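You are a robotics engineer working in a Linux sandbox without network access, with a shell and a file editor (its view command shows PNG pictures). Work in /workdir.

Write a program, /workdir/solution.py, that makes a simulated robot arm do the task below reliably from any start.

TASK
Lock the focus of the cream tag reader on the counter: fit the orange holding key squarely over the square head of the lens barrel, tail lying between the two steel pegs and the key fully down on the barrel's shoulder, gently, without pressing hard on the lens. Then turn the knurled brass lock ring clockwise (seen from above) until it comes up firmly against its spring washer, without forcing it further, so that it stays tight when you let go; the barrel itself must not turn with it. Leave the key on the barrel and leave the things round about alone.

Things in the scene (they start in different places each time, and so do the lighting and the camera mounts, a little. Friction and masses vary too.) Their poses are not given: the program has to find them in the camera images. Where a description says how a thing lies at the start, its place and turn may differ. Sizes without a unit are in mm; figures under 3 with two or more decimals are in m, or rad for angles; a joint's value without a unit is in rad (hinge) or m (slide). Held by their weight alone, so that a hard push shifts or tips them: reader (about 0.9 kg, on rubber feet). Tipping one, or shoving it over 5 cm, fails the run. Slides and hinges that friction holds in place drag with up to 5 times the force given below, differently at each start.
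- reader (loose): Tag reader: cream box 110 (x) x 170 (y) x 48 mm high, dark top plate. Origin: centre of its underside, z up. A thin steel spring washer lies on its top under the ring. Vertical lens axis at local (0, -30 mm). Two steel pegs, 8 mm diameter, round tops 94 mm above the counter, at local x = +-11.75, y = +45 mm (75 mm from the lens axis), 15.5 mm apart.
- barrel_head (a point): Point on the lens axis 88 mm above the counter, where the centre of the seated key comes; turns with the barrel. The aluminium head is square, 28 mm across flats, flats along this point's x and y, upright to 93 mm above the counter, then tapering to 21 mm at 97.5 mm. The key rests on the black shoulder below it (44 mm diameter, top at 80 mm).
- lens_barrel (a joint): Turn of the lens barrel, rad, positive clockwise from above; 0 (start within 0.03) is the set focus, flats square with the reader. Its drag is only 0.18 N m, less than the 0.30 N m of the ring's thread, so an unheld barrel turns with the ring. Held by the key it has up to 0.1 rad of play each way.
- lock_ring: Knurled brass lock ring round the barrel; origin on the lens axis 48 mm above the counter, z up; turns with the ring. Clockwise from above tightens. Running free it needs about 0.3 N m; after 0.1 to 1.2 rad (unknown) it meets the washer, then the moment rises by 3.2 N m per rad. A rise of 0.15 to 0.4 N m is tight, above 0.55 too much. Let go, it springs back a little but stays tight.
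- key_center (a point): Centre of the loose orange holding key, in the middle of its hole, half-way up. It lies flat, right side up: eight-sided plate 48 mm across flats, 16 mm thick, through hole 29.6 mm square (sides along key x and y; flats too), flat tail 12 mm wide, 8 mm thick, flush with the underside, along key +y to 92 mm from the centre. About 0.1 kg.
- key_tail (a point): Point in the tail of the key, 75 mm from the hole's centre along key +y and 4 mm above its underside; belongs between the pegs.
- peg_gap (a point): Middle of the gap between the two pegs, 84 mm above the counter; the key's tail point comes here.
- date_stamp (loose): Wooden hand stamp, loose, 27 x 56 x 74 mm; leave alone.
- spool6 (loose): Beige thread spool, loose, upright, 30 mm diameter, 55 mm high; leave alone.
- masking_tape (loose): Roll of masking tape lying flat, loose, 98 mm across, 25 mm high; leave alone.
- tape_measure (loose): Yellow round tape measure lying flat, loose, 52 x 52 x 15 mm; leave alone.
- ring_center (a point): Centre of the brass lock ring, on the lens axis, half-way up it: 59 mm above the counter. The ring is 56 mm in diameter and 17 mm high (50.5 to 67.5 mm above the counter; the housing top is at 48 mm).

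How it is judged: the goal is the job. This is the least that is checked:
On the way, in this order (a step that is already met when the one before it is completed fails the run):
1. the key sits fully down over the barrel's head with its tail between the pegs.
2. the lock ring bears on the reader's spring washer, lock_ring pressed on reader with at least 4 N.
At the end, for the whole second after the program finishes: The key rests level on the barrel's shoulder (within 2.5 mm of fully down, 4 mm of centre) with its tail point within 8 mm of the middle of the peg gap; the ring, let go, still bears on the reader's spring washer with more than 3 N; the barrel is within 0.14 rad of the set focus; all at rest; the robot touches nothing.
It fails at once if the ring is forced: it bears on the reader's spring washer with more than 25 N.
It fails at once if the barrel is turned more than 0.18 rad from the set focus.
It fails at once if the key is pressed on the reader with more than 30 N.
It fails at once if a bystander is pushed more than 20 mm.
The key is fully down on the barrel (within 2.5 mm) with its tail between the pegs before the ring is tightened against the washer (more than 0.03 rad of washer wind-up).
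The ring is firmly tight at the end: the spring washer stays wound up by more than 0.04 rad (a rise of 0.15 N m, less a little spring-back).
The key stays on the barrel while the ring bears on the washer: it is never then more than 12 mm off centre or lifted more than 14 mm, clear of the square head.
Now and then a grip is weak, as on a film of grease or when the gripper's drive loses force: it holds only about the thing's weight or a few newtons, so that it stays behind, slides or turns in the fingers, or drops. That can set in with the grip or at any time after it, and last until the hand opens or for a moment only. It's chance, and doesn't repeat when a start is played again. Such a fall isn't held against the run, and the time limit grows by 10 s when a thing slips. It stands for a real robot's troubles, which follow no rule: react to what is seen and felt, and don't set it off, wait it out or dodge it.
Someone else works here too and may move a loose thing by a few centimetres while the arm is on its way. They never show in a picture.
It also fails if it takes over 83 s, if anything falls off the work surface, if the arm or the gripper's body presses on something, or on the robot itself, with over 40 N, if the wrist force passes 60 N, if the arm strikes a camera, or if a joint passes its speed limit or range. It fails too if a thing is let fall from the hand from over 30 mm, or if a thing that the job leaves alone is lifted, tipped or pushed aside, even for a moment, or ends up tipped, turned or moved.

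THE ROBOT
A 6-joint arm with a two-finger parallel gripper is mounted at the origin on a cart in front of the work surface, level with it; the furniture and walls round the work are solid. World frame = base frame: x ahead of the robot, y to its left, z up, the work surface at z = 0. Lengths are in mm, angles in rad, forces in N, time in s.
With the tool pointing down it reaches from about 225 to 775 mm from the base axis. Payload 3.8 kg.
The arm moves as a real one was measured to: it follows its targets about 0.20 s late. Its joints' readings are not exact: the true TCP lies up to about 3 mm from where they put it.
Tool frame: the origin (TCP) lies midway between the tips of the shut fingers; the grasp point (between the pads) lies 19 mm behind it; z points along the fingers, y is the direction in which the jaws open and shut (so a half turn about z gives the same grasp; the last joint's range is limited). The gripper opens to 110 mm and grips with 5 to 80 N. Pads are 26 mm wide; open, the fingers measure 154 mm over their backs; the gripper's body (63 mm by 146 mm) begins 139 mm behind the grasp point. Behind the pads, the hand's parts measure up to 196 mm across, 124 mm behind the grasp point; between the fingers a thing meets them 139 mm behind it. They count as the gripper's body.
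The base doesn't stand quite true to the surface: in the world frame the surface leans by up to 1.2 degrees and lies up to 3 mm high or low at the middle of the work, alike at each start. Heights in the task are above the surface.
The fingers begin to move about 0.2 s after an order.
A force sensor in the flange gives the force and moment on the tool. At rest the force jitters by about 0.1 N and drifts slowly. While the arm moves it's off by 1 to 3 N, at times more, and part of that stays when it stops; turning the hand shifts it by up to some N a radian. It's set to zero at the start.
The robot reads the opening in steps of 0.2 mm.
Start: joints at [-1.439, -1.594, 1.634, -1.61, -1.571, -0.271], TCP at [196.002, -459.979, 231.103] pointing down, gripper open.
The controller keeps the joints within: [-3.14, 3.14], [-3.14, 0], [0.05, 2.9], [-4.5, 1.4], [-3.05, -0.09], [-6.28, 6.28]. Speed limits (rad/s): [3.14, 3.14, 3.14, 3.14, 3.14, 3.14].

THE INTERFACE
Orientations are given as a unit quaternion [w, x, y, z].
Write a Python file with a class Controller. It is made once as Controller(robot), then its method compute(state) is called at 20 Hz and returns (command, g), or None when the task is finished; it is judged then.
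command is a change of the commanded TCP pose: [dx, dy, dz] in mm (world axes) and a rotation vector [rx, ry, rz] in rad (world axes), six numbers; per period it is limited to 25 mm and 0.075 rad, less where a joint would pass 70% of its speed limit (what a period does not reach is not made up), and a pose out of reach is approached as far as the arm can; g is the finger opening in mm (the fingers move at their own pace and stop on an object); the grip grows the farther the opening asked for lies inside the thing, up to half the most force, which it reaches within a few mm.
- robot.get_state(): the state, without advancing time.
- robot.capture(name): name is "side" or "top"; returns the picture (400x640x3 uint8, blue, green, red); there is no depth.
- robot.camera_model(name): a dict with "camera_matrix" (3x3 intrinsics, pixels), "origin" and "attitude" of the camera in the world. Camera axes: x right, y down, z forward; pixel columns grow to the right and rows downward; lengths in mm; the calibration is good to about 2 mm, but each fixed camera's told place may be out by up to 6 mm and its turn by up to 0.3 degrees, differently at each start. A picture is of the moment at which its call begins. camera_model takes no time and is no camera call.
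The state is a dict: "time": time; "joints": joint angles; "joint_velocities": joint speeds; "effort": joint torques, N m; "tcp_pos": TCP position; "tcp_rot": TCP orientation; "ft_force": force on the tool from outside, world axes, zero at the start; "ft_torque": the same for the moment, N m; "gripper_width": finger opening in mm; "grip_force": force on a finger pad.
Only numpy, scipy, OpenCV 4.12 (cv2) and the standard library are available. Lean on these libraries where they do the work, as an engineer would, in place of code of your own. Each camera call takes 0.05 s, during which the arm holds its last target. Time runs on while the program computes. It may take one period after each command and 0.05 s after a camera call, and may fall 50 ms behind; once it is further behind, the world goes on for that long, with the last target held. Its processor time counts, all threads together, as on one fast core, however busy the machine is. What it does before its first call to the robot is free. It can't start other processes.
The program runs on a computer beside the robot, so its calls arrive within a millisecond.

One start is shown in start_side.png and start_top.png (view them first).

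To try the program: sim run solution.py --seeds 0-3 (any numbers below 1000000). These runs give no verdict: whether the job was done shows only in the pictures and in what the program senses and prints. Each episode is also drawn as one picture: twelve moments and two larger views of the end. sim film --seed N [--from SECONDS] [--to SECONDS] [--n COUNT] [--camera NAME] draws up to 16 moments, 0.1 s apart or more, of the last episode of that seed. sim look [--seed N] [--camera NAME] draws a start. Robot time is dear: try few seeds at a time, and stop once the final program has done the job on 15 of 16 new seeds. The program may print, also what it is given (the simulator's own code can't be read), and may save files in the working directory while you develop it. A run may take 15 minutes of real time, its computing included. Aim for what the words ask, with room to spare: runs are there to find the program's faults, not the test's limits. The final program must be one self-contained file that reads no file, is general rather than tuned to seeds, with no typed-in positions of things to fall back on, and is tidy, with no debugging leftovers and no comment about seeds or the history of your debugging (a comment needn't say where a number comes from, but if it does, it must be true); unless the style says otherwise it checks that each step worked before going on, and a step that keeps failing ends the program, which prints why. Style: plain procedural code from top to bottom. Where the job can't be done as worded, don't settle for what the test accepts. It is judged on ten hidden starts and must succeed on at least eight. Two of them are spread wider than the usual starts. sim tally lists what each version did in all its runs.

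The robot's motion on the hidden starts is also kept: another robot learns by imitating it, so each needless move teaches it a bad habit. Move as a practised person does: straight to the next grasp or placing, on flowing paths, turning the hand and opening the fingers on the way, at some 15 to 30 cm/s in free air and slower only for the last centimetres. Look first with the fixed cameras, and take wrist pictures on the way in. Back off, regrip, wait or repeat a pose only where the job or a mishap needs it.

View /workdir/start_side.png

View /workdir/start_top.png

```bash
cd /workdir; ls -la; sim --help; sim run --help; sim look --help; sim film --help; nproc; python3 -c "import cv2,scipy,numpy;print(cv2.__version__,scipy.__version__,numpy.__version__)"
```

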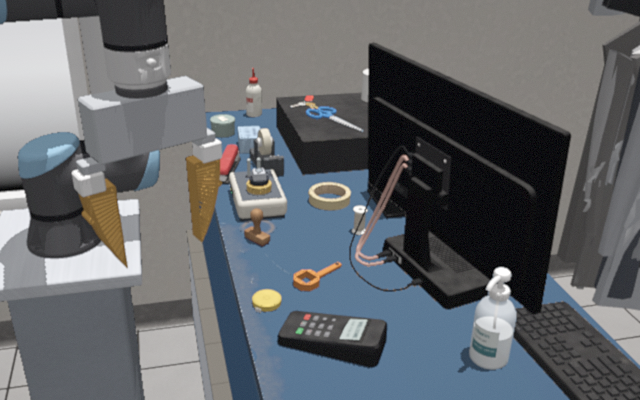

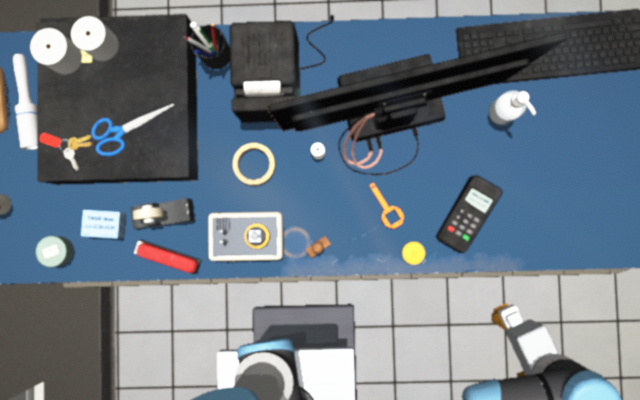

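```text
total 716
drwxr-xr-x  3 agent agent   4096 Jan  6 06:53 .
drwxr-xr-x 23 root  root    4096 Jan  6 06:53 ..
drwxr-xr-x  2 agent agent   4096 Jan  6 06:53 pics
-rw-r--r--  1 agent agent 380423 Jan  1  1970 start_side.png
-rw-r--r--  1 agent agent 337787 Jan  1  1970 start_top.png
usage: sim [-h] {run,look,film,tally} ...

positional arguments:
  {run,look,film,tally}

options:
  -h, --help            show this help message and exit
usage: sim run [-h] [--seeds SEEDS] [--film] program

positional arguments:
  program

options:
  -h, --help     show this help message and exit
  --seeds SEEDS
  --film
usage: sim look [-h] [--seed SEED] [--camera CAMERA]

options:
  -h, --help       show this help message and exit
  --seed SEED
  --camera CAMERA
usage: sim film [-h] [--seed SEED] [--from START] [--to STOP] [--n N]
                [--camera CAMERA]

options:
  -h, --help       show this help message and exit
  --seed SEED
  --from START
  --to STOP
  --n N
  --camera CAMERA
4
4.12.0 1.16.1 2.3.5
```

```bash
cd /workdir; mkdir -p data; cat > probe.py <<'E'
import numpy as np, cv2, pickle, time, os
class Controller:
    def __init__(s, robot):
        s.r=robot
        d={}
        for n in ("side","top"):
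            d[n]=[robot.capture(n) for _ in range(3)]
            d[n+'_m']=robot.camera_model(n)
            print(n,d[n+'_m'])
        d['st']=robot.get_state()
        print(d['st'])
        i=0
        while os.path.exists(f'data/p{i}.pkl'): i+=1
        pickle.dump(d,open(f'data/p{i}.pkl','wb'))
        print('saved',i)
    def compute(s,st): return None
E
sim run probe.py --seeds 0-3; ls pics data; sim look --seed 5; sim tally
```

```text
seed 0: ran (1.6 s)
  peaks (forces smoothed over 0.04 s; joint_speed as a share of its limit): {'wrist_N': 0.03, 'joint_speed': 0.0}
  printed:
    side {'camera_matrix': array([[658.86826276,   0.        , 306.64034408],
           [  0.        , 658.86826276, 209.28614916],
           [  0.        ,   0.        ,   1.        ]]), 'origin': array([  182.77267888, -1244.21202486,   697.51570684]), 'attitude': array([-0.51030655,  0.84868632, -0.12449555,  0.061803  ])}
    top {'camera_matrix': array([[595.23475393,   0.        , 323.86201337],
           [  0.        , 595.23475393, 202.88442382],
           [  0.        ,   0.        ,   1.        ]]), 'origin': array([ 412.47759439,  -89.9022389 , 1390.08023008]), 'attitude': array([-0.02069582,  0.70776097, -0.70556592,  0.02868482])}
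    {'time': 0.3, 'joints': array([-1.439304, -1.594296,  1.6338  , -1.610304, -1.5708  , -0.271296]), 'joint_velocities': array([-3.74771310e-04, -3.71239143e-05,  3.68326518e-04,  6.96412540e-04,
           -6.25050559e-04, -1.12312209e-03]), 'effort': array([ 2.76058695e-01, -2.38792344e+01, -2.45368532e+01, -2.77997644e+00,
            2.44852822e-02, -5.86432495e-04]), 'tcp_pos': array([ 196.00064203, -459.98147172,  231.10148226]), 'tcp_rot': array([-1.81411590e-07,  5.51368731e-01,  8.34261663e-01, -2.59100515e-06]), 'ft_force': array([-0.11296224, -0.00144871, -0.10422944]), 'ft_torque': array([ 0.00609249, -0.00027928,  0.00097154]), 'grip_force': 0.0, 'gripper_width': 110.528}
    saved 0
seed 1: ran (1.6 s)
  peaks (forces smoothed over 0.04 s; joint_speed as a share of its limit): {'wrist_N': 0.03, 'joint_speed': 0.0}
  printed:
    side {'camera_matrix': array([[658.86826276,   0.        , 306.64034408],
           [  0.        , 658.86826276, 209.28614916],
           [  0.        ,   0.        ,   1.        ]]), 'origin': array([  200.4486242 , -1238.99324618,   720.59682036]), 'attitude': array([-0.49579687,  0.85854467, -0.11587178,  0.06050004])}
    top {'camera_matrix': array([[595.23475393,   0.        , 323.86201337],
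           [  0.        , 595.23475393, 202.88442382],
           [  0.        ,   0.        ,   1.        ]]), 'origin': array([ 412.23589628, -100.6363282 , 1385.70257894]), 'attitude': array([ 0.0104241 , -0.70018809,  0.71355304, -0.02168006])}
    {'time': 0.3, 'joints': array([-1.439304, -1.594308,  1.6338  , -1.610304, -1.5708  , -0.271296]), 'joint_velocities': array([-0.00016593,  0.00057792, -0.00054047,  0.00010799, -0.00017684,
            0.00051306]), 'effort': array([ 2.74877967e-01, -2.38767525e+01, -2.45336325e+01, -2.79026338e+00,
            1.86599832e-02, -1.97950828e-03]), 'tcp_pos': array([ 196.00053488, -459.98066152,  231.10726276]), 'tcp_rot': array([ 3.75454106e-06,  5.51368731e-01,  8.34261663e-01, -7.11961164e-06]), 'ft_force': array([-0.15960481, -0.14815173, -0.02222161]), 'ft_torque': array([-0.01709764,  0.0015325 , -0.00652639]), 'grip_force': 0.0, 'gripper_width': 110.528}
    saved 3
seed 2: ran (1.6 s)
  peaks (forces smoothed over 0.04 s; joint_speed as a share of its limit): {'wrist_N': 0.03, 'joint_speed': 0.0}
  printed:
    side {'camera_matrix': array([[658.86826276,   0.        , 306.64034408],
           [  0.        , 658.86826276, 209.28614916],
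           [  0.        ,   0.        ,   1.        ]]), 'origin': array([  205.50787551, -1244.0939827 ,   715.71321868]), 'attitude': array([-0.51262172,  0.8483192 , -0.11762037,  0.061147  ])}
    top {'camera_matrix': array([[595.23475393,   0.        , 323.86201337],
           [  0.        , 595.23475393, 202.88442382],
           [  0.        ,   0.        ,   1.        ]]), 'origin': array([ 398.62489257, -107.87686931, 1414.69933496]), 'attitude': array([ 0.02168816, -0.6962979 ,  0.71695803, -0.02588536])}
    {'time': 0.3, 'joints': array([-1.439304, -1.594296,  1.6338  , -1.610304, -1.5708  , -0.271296]), 'joint_velocities': array([ 3.05255995e-04,  1.18065663e-05, -7.38827744e-04, -2.50776357e-05,
           -8.68135504e-04,  9.70951388e-04]), 'effort': array([ 2.73138283e-01, -2.38828573e+01, -2.45376345e+01, -2.79093297e+00,
            2.14922450e-02, -1.59064797e-03]), 'tcp_pos': array([ 196.00064203, -459.98147172,  231.10148226]), 'tcp_rot': array([-1.81411590e-07,  5.51368731e-01,  8.34261663e-01, -2.59100515e-06]), 'ft_force': array([ 0.10760441, -0.16455619, -0.00835017]), 'ft_torque': array([-0.00016405,  0.00058898, -0.00788526]), 'grip_force': 0.0, 'gripper_width': 110.528}
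    saved 2
seed 3: ran (1.6 s)
  peaks (forces smoothed over 0.04 s; joint_speed as a share of its limit): {'wrist_N': 0.03, 'joint_speed': 0.0}
  printed:
    side {'camera_matrix': array([[658.86826276,   0.        , 306.64034408],
           [  0.        , 658.86826276, 209.28614916],
           [  0.        ,   0.        ,   1.        ]]), 'origin': array([  182.44735801, -1246.58256396,   712.52728398]), 'attitude': array([-0.50281552,  0.85455808, -0.10511118,  0.07654208])}
    top {'camera_matrix': array([[595.23475393,   0.        , 323.86201337],
           [  0.        , 595.23475393, 202.88442382],
           [  0.        ,   0.        ,   1.        ]]), 'origin': array([ 413.85451891, -108.35317077, 1409.55900241]), 'attitude': array([ 0.01631417, -0.70248334,  0.71119659, -0.02122298])}
    {'time': 0.3, 'joints': array([-1.439292, -1.594296,  1.6338  , -1.610304, -1.570788, -0.271296]), 'joint_velocities': array([ 0.00041477,  0.00068261, -0.00017222,  0.00042267, -0.00059257,
           -0.00104454]), 'effort': array([ 2.78025228e-01, -2.38818766e+01, -2.45348610e+01, -2.78511670e+00,
            2.17694881e-02, -1.27155891e-03]), 'tcp_pos': array([ 196.01022203, -459.97858264,  231.10148227]), 'tcp_rot': array([4.34718683e-06, 5.51363726e-01, 8.34264971e-01, 1.34497358e-06]), 'ft_force': array([-0.02134472,  0.03703508, -0.09546142]), 'ft_torque': array([-0.00677317, -0.00229842, -0.00240076]), 'grip_force': 0.0, 'gripper_width': 110.528}
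    saved 1
4 run
data:
p0.pkl
p1.pkl
p2.pkl
p3.pkl

pics:
picture: /workdir/pics/look_1.png
version 1, probe.py: 4 runs, on seeds 0-3; peak wrist force 0 N, highest fall 0 mm, largest shift of a thing to be left alone 0 mm
The program as it stands hasn't run.
```

```bash
cd /workdir; cat > v.py <<'E'
import pickle,cv2,numpy as np
ims=[]
for i in range(4):
    d=pickle.load(open(f'data/p{i}.pkl','rb'))
    ims.append(np.hstack([d['side'][0],d['top'][0]]))
    print(np.std(d['top'][0].astype(float)-d['top'][1]))
cv2.imwrite('a.png',np.vstack(ims))
a=cv2.imread('start_top.png');b=cv2.imread('start_side.png')
cv2.imwrite('b.png',np.vstack([cv2.resize(a[170:280,195:435],None,fx=6,fy=6,interpolation=cv2.INTER_CUBIC),cv2.resize(b[145:305,170:410],None,fx=6,fy=6,interpolation=cv2.INTER_CUBIC)]))
E
python3 v.py
```

View /workdir/a.png

View /workdir/b.png

```text
1.3950861294535726
1.4048614857566302
1.4353347126377847
1.4297119733355914
```

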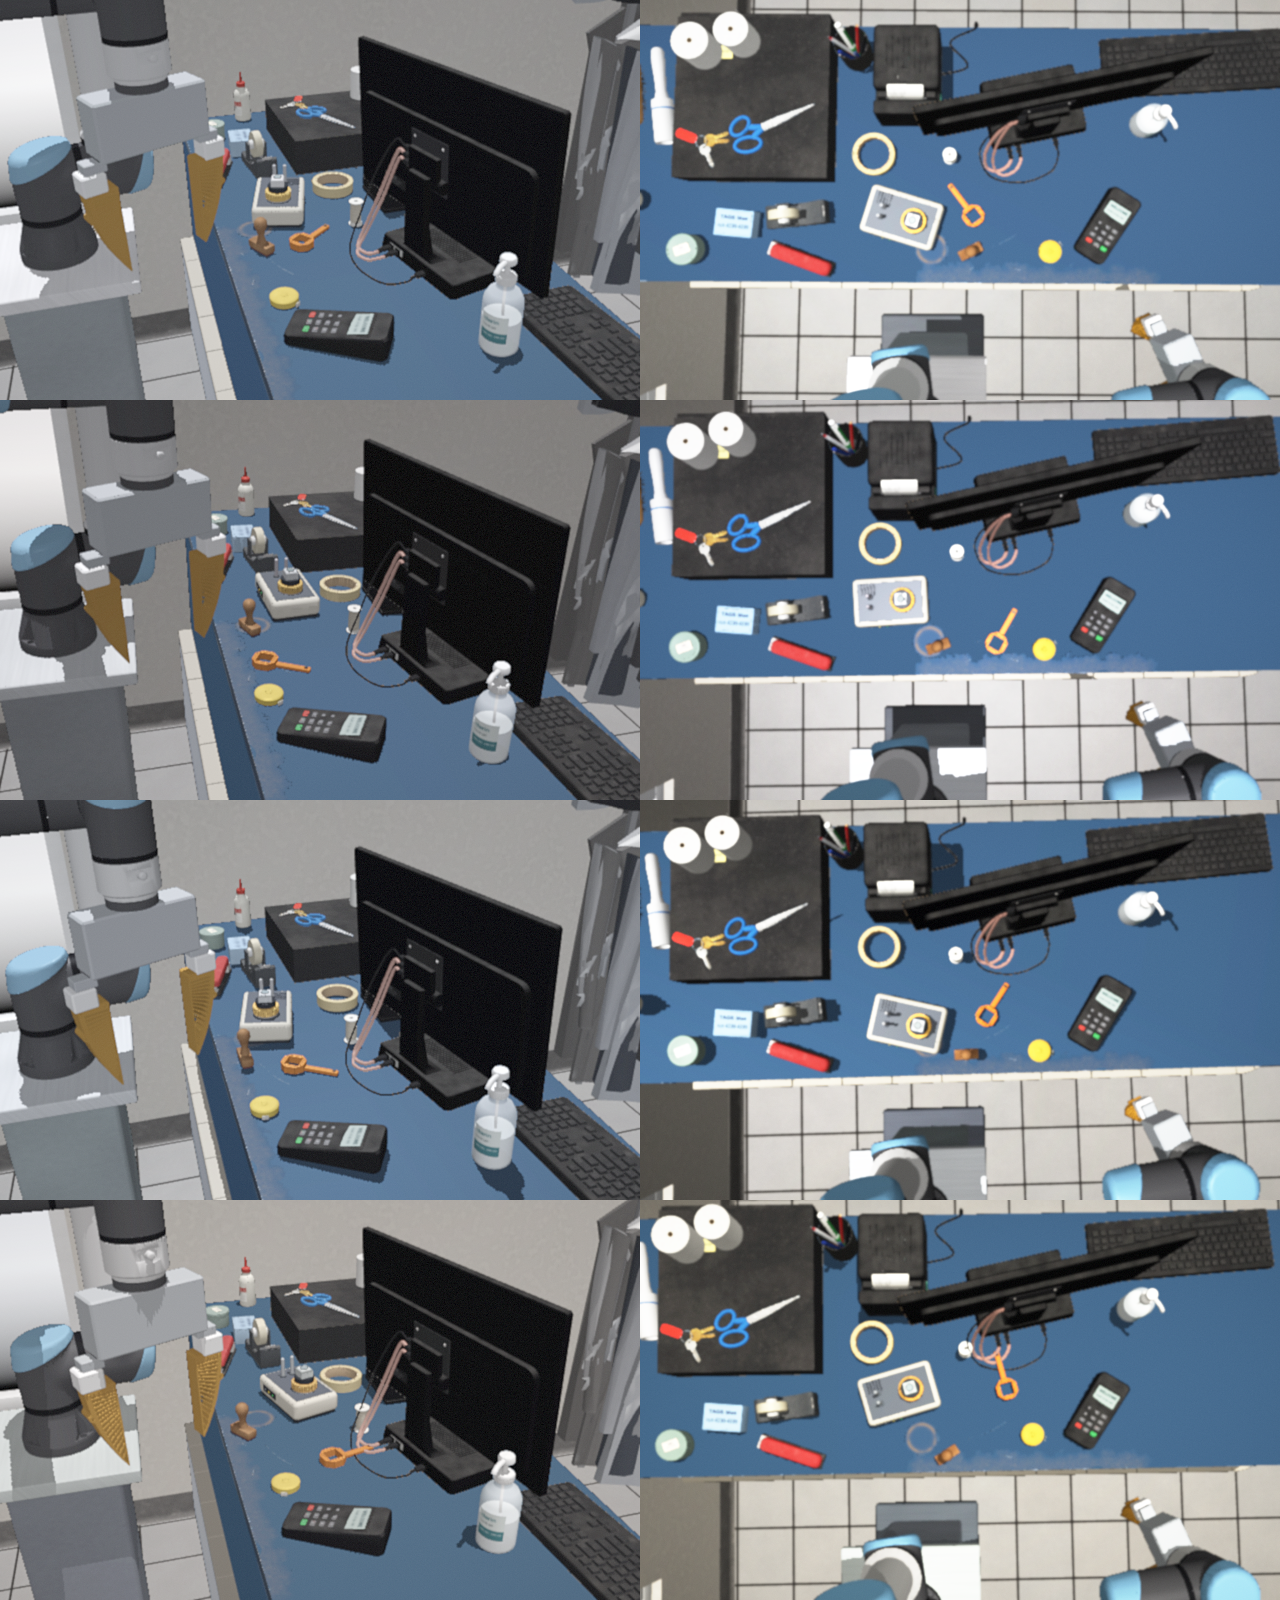

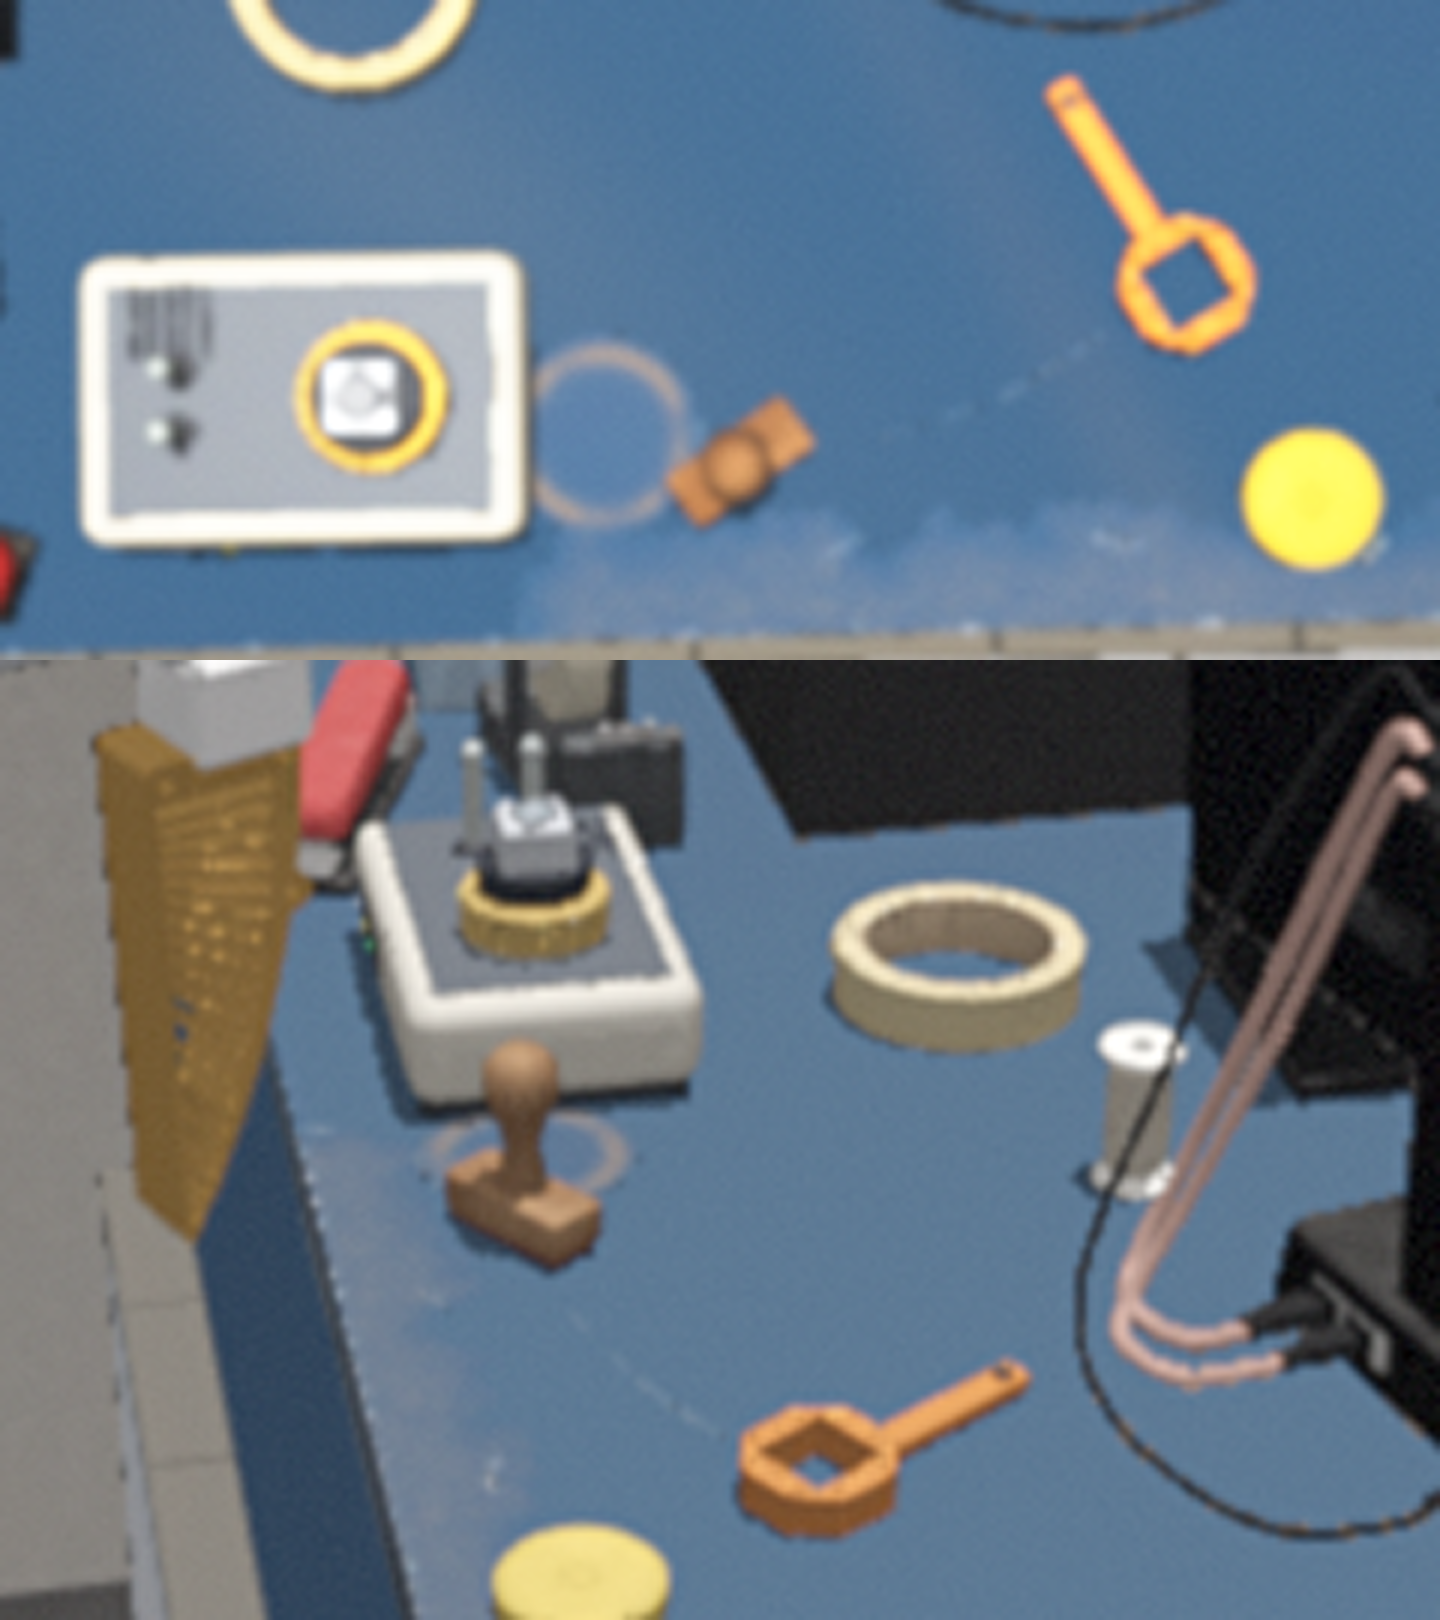

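```bash
cd /workdir; sim run probe.py --seeds 4-15 | grep -E "seed|saved" | paste - - ; cat > v.py <<'E'
import pickle,cv2,numpy as np
ims=[];s=[]
for i in range(16):
    d=pickle.load(open(f'data/p{i}.pkl','rb'))
    ims.append(cv2.resize(d['top'][0][110:290,180:460],None,fx=1.6,fy=1.6,interpolation=cv2.INTER_CUBIC))
    s.append(cv2.resize(d['side'][0][140:320,160:440],None,fx=1.6,fy=1.6,interpolation=cv2.INTER_CUBIC))
cv2.imwrite('a.png',np.vstack([np.hstack(ims[i:i+4]) for i in range(0,16,4)]))
cv2.imwrite('b.png',np.vstack([np.hstack(s[i:i+4]) for i in range(0,16,4)]))
E
python3 v.py
```

View /workdir/a.png

View /workdir/b.png

```text
seed 4: ran (1.6 s)	    saved 5
seed 5: ran (1.6 s)	    saved 4
seed 6: ran (1.6 s)	    saved 6
seed 7: ran (1.6 s)	    saved 7
seed 8: ran (1.6 s)	    saved 8
seed 9: ran (1.6 s)	    saved 9
seed 10: ran (1.6 s)	    saved 11
seed 11: ran (1.6 s)	    saved 10
seed 12: ran (1.6 s)	    saved 12
seed 13: ran (1.6 s)	    saved 13
seed 14: ran (1.6 s)	    saved 14
seed 15: ran (1.6 s)	    saved 15
```

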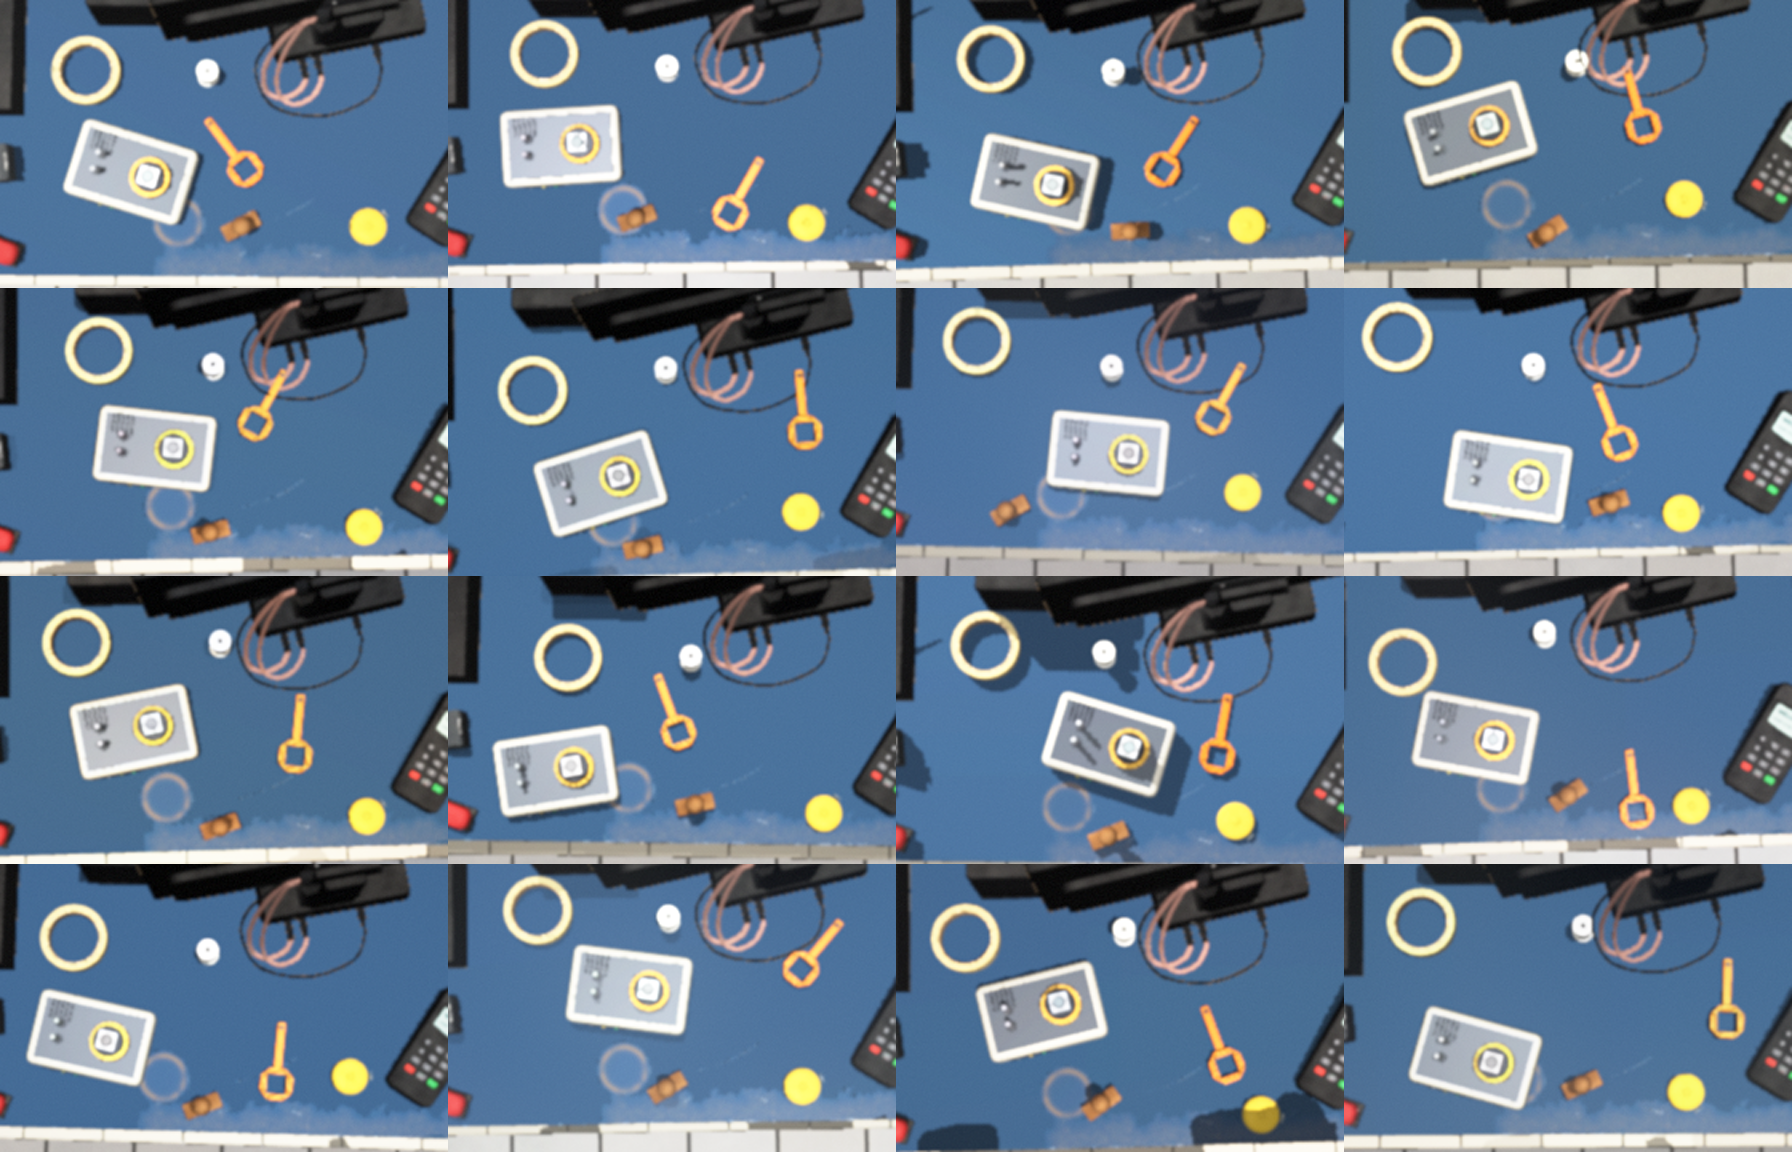

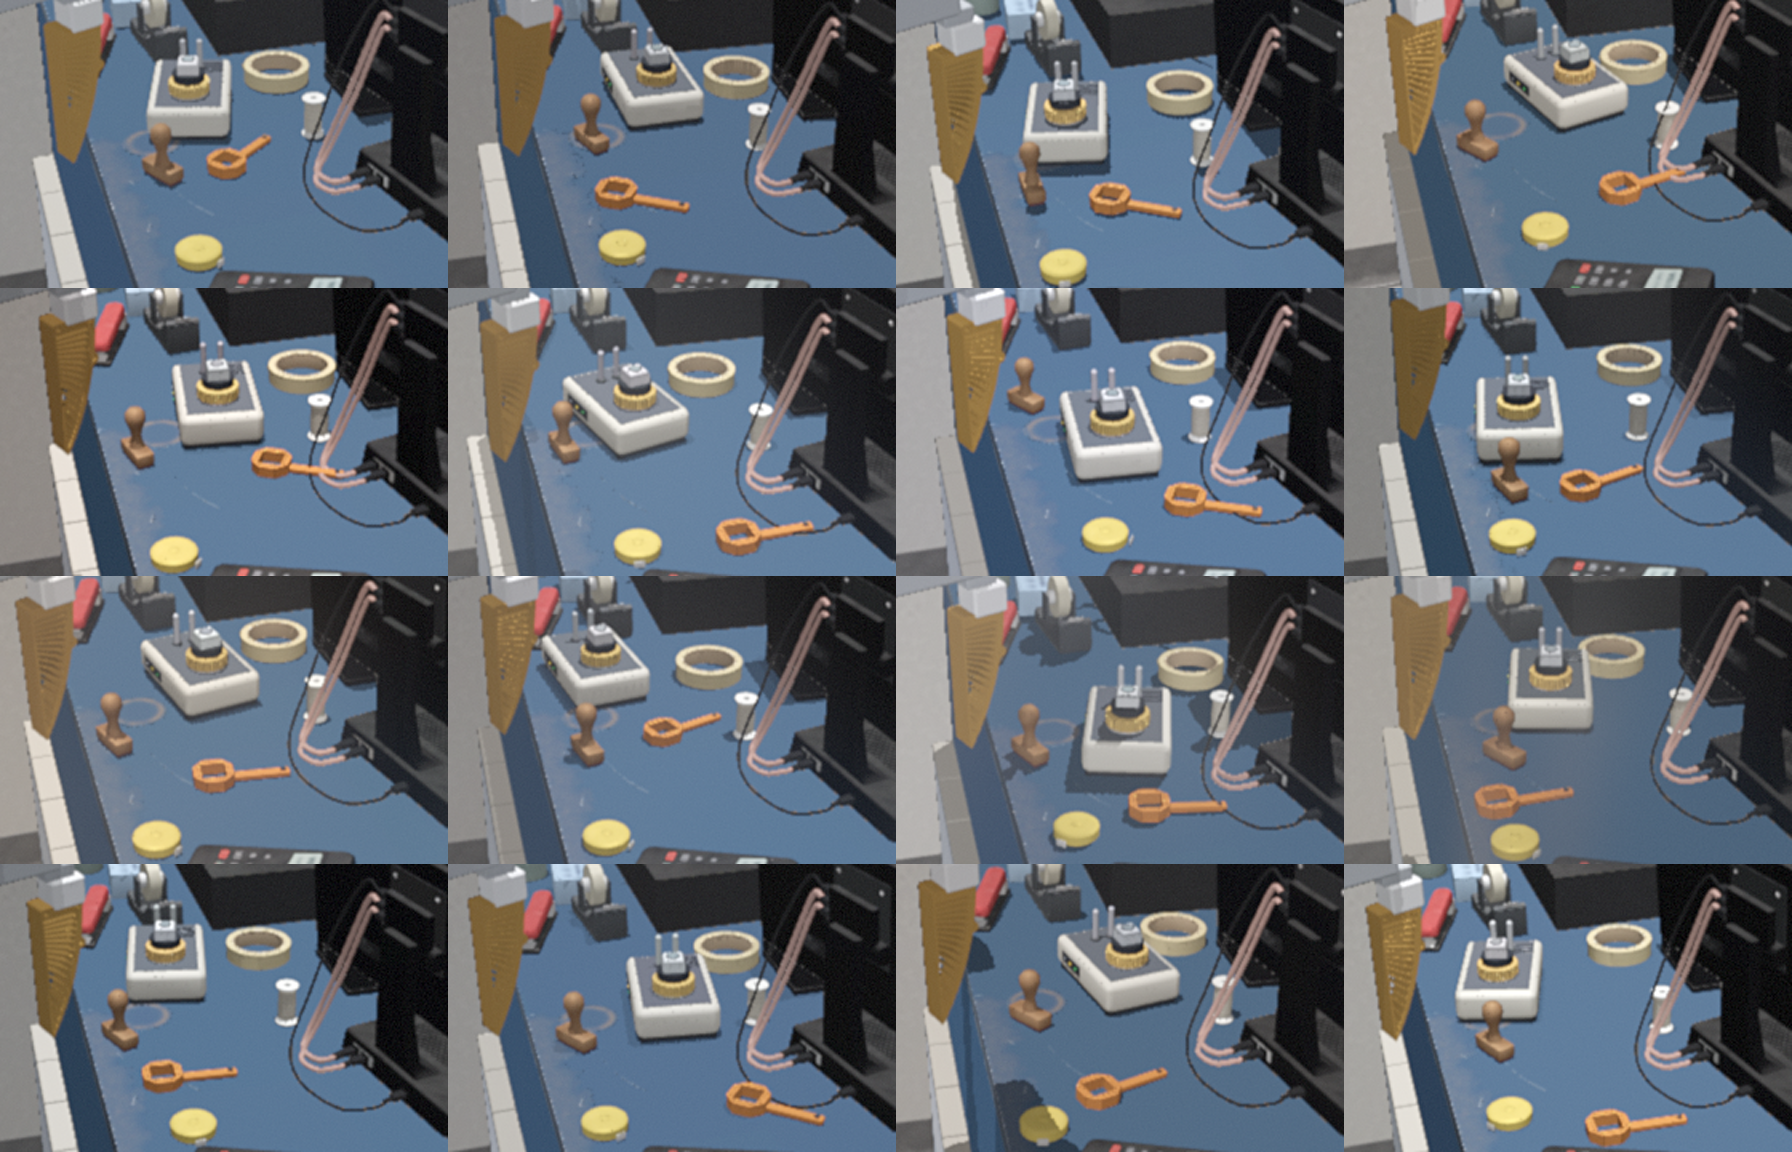

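```bash
cd /workdir; cat > lib.py <<'E'
import numpy as np, cv2, pickle
from scipy.spatial.transform import Rotation as Rot
def qm(q): return Rot.from_quat([q[1],q[2],q[3],q[0]]).as_matrix()
def proj(m,P):
    c=(np.asarray(P,float)-m['origin'])@qm(m['attitude']); u=c@m['camera_matrix'].T
    return u[...,:2]/u[...,2:]
def back(m,uv,z):
    d=qm(m['attitude'])@np.linalg.solve(m['camera_matrix'],[uv[0],uv[1],1]); return m['origin']+d*(z-m['origin'][2])/d[2]
E
python3 -c "
from lib import *
for i in (0,3):
  d=pickle.load(open(f'data/p{i}.pkl','rb'));im=d['top'][0].copy()
  for x in range(250,651,50):
    for y in range(-350,301,50):
      u=proj(d['top_m'],[x,y,0]);cv2.circle(im,tuple(np.round(u).astype(int)),1,(0,0,255) if (y and x!=400) else (0,255,0),-1)
  cv2.imwrite(f'g{i}.png',cv2.resize(im[60:310,140:500],None,fx=2.5,fy=2.5))
cv2.imwrite('a.png',np.hstack([cv2.imread('g0.png'),cv2.imread('g3.png')]))
"
```

View /workdir/a.png

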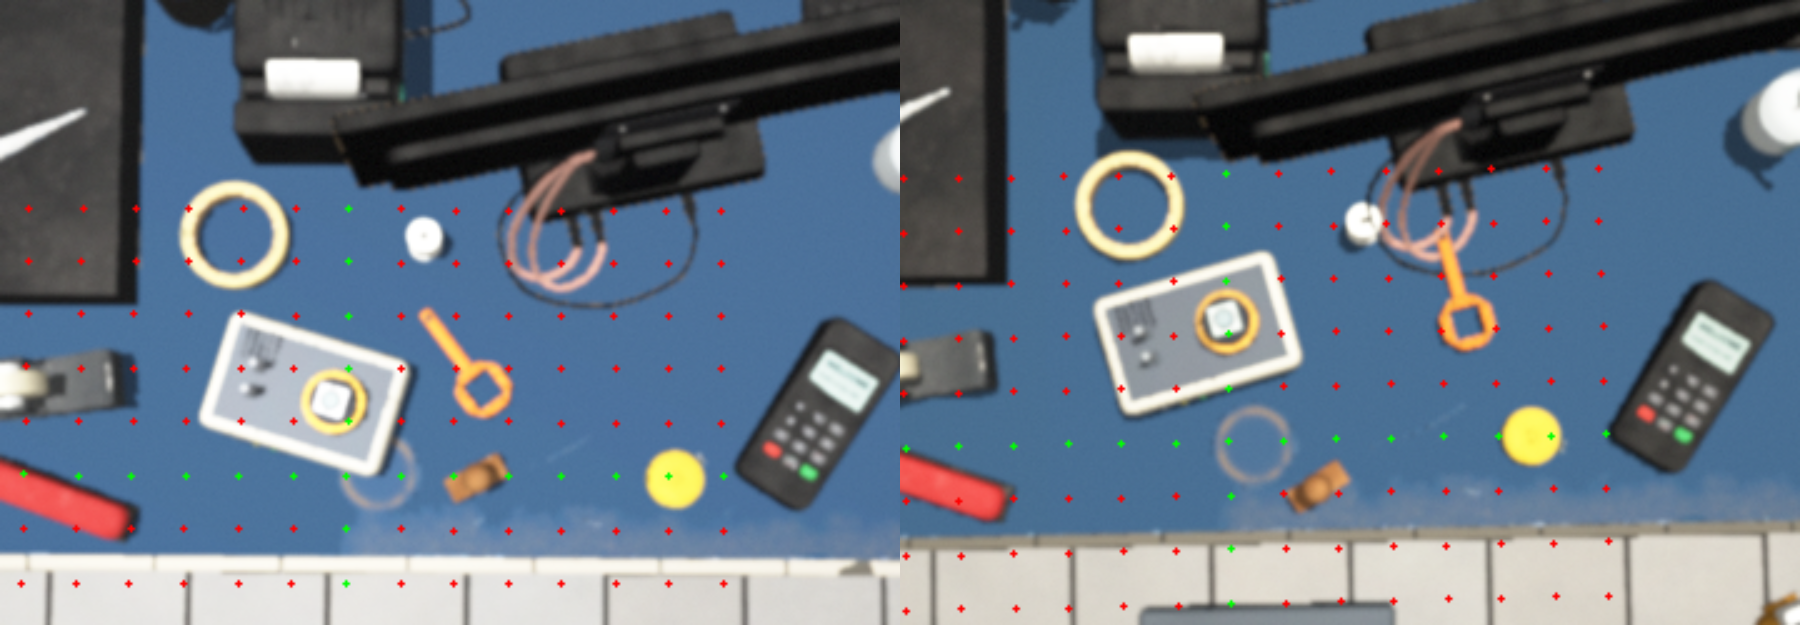

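```bash
cd /workdir; cat > cal.py <<'E'
import numpy as np, cv2, pickle, os
from scipy.spatial.transform import Rotation as Rot
def Rd(yaw): # jaws along yaw
    return Rot.from_euler('z',yaw+np.pi/2)*Rot.from_euler('x',np.pi)
class Controller:
    def __init__(s, robot):
        s.r=robot; st=robot.get_state(); s.p=st['tcp_pos'].copy(); s.yaw=np.radians(23.08); s.g=110
        q=st['tcp_rot']; y=Rot.from_quat([*q[1:],q[0]]).as_matrix()[:,1]; s.yaw=np.arctan2(y[1],y[0])
        s.log=[]; s.pics=[]; s.gen=s.run(); s.st=st
    def pic(s):
        st=s.r.get_state(); a=s.r.capture('side'); st2=s.r.get_state(); b=s.r.capture('top'); s.pics.append((st,a,st2,b))
    def move(s,p,yaw,v=220):
        p=np.array(p,float); p0=s.p.copy(); y0=s.yaw
        n=int(max(np.linalg.norm(p-p0)/v,abs(yaw-y0)/0.75,0.3)*20)+1
        for i in range(1,n+1):
            t=i/n; t=t*t*(3-2*t); q=p0+(p-p0)*t; y=y0+(yaw-y0)*t
            d=np.r_[q-s.p,0,0,y-s.yaw]; s.p=q; s.yaw=y
            yield d
    def wait(s,n):
        for _ in range(n): yield np.zeros(6)
    def touch(s,x,y):
        yield from s.move([x,y,130],s.yaw); yield from s.move([x,y,12],s.yaw); yield from s.wait(6)
        f0=s.st['ft_force'].copy()
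        while s.st['ft_force'][2]-f0[2]<2 and s.p[2]>-12:
            s.p[2]-=0.4; yield np.array([0,0,-.4,0,0,0])
        print('touch',s.st['time'],s.st['tcp_pos'],s.st['ft_force']-f0)
        yield from s.wait(6); print('   ',s.st['tcp_pos'],s.p,s.st['ft_force']-f0); s.pic()
        yield from s.move([x,y,130],s.yaw)
    def run(s):
        s.pic(); s.g=66
        for p,yaw in [([400,-330,130],60),([440,-220,60],90),([440,-220,60],135),([440,-220,40],170),([440,-220,40],90)]:
            yield from s.move(p,np.radians(yaw)); yield from s.wait(7); s.pic()
        s.g=0
        for x,y in [(440,-220),(365,-220),(520,-330),(365,100),(500,215) ]:
            yield from s.touch(x,y)
        i=0
        while os.path.exists(f'data/c{i}.pkl'): i+=1
        pickle.dump(dict(log=s.log,pics=s.pics,side_m=s.r.camera_model('side'),top_m=s.r.camera_model('top')),open(f'data/c{i}.pkl','wb')); print('saved',i)
    def compute(s,st):
        s.st=st; s.log.append((st,s.p.copy(),s.yaw,s.g))
        d=next(s.gen,None)
        return None if d is None else (d,s.g)
E
sed -i 's/,(500,215) \]/]/' cal.py
python3 -c "
from lib import *
d=pickle.load(open('data/p0.pkl','rb'))
for z in range(300,500,25): print(z,back(d['top_m'],(277,107),z).round(),back(d['side_m'],(360,38),z).round(), back(d['top_m'],(570,55),z).round(),back(d['side_m'],(570,125),z).round())
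"
sim run cal.py --seeds 0-1
```

```text
300 [667. -15. 300.] [750. 295. 300.] [ 769. -564.  300.] [ 870. -381.  300.]
325 [661. -16. 325.] [714. 198. 325.] [ 761. -553.  325.] [ 826. -435.  325.]
350 [655. -18. 350.] [679. 101. 350.] [ 752. -542.  350.] [ 783. -489.  350.]
375 [649. -20. 375.] [643.   4. 375.] [ 744. -531.  375.] [ 740. -544.  375.]
400 [643. -22. 400.] [607. -93. 400.] [ 736. -520.  400.] [ 697. -598.  400.]
425 [638. -23. 425.] [ 572. -189.  425.] [ 728. -509.  425.] [ 654. -652.  425.]
450 [632. -25. 450.] [ 536. -286.  450.] [ 720. -498.  450.] [ 610. -707.  450.]
475 [626. -27. 475.] [ 500. -383.  475.] [ 712. -487.  475.] [ 567. -761.  475.]
seed 0: ran (28.5 s)
  peaks (forces smoothed over 0.04 s; joint_speed as a share of its limit): {'wrist_N': 22.42, 'joint_speed': 0.34}
  printed:
    touch 11.25 [ 440.05953057 -220.05370974   -1.63355844] [-1.68255746  0.69230863  4.94477851]
        [ 440.27748481 -220.22548247   -2.35274555] [ 440.  -220.    -3.2] [-5.93470821  4.52570191 18.6127903 ]
    touch 15.35 [ 365.02917057 -220.02951392   -1.28564418] [-0.21293781 -0.19739586  3.42505894]
        [ 365.23178385 -220.24162745   -2.11715051] [ 365.  -220.    -2.8] [-4.42051297  4.23605829 18.70055803]
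    touch 19.9 [ 5.20022454e+02 -3.30011116e+02 -4.94014741e-01] [-0.59706131  0.33234325  2.44117379]
        [ 520.20309482 -330.18106194   -1.14623775] [ 520. -330.   -2.] [-3.38483917  3.15070589 12.70368602]
    touch 26.15 [365.04768628 100.00350529  -4.48525498] [-0.76481863 -0.54102874  3.79349363]
        [365.35810107  99.97976859  -5.36754323] [365. 100.  -6.] [-7.70646856 -0.17083379 20.59940989]
    saved 0
seed 1: ran (28.55 s)
  peaks (forces smoothed over 0.04 s; joint_speed as a share of its limit): {'wrist_N': 22.41, 'joint_speed': 0.34}
  printed:
    touch 11.25 [ 440.06217118 -220.04842901   -1.63355844] [-0.71261989  0.80547631  5.02988516]
        [ 440.2662468  -220.21523344   -2.3600433 ] [ 440.  -220.    -3.2] [-4.92335915  4.35052882 18.71241553]
    touch 15.35 [ 365.03183554 -220.0326237    -1.2844437 ] [-0.09547348  0.14680428  3.12050338]
        [ 365.23108492 -220.24827818   -2.11351667] [ 365.  -220.    -2.8] [-4.55435945  4.520517   18.31667727]
    touch 19.95 [ 520.07858416 -330.0729683    -0.74893705] [-1.55578975  1.1460067   5.64059135]
        [ 520.24773091 -330.2270153    -1.32635262] [ 520.  -330.    -2.4] [-4.87950635  3.91918262 15.63773185]
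    touch 26.2 [365.0488863   99.99912471  -4.48525498] [-0.82037065 -0.38114774  3.40666083]
        [365.35402501  99.98015439  -5.36874774] [365. 100.  -6.] [-7.52153079 -0.34183591 20.40835706]
    saved 1
seed 0 drawn, picture: /workdir/pics/film_18_0.png
seed 1 drawn, picture: /workdir/pics/film_18_1.png
2 run
```

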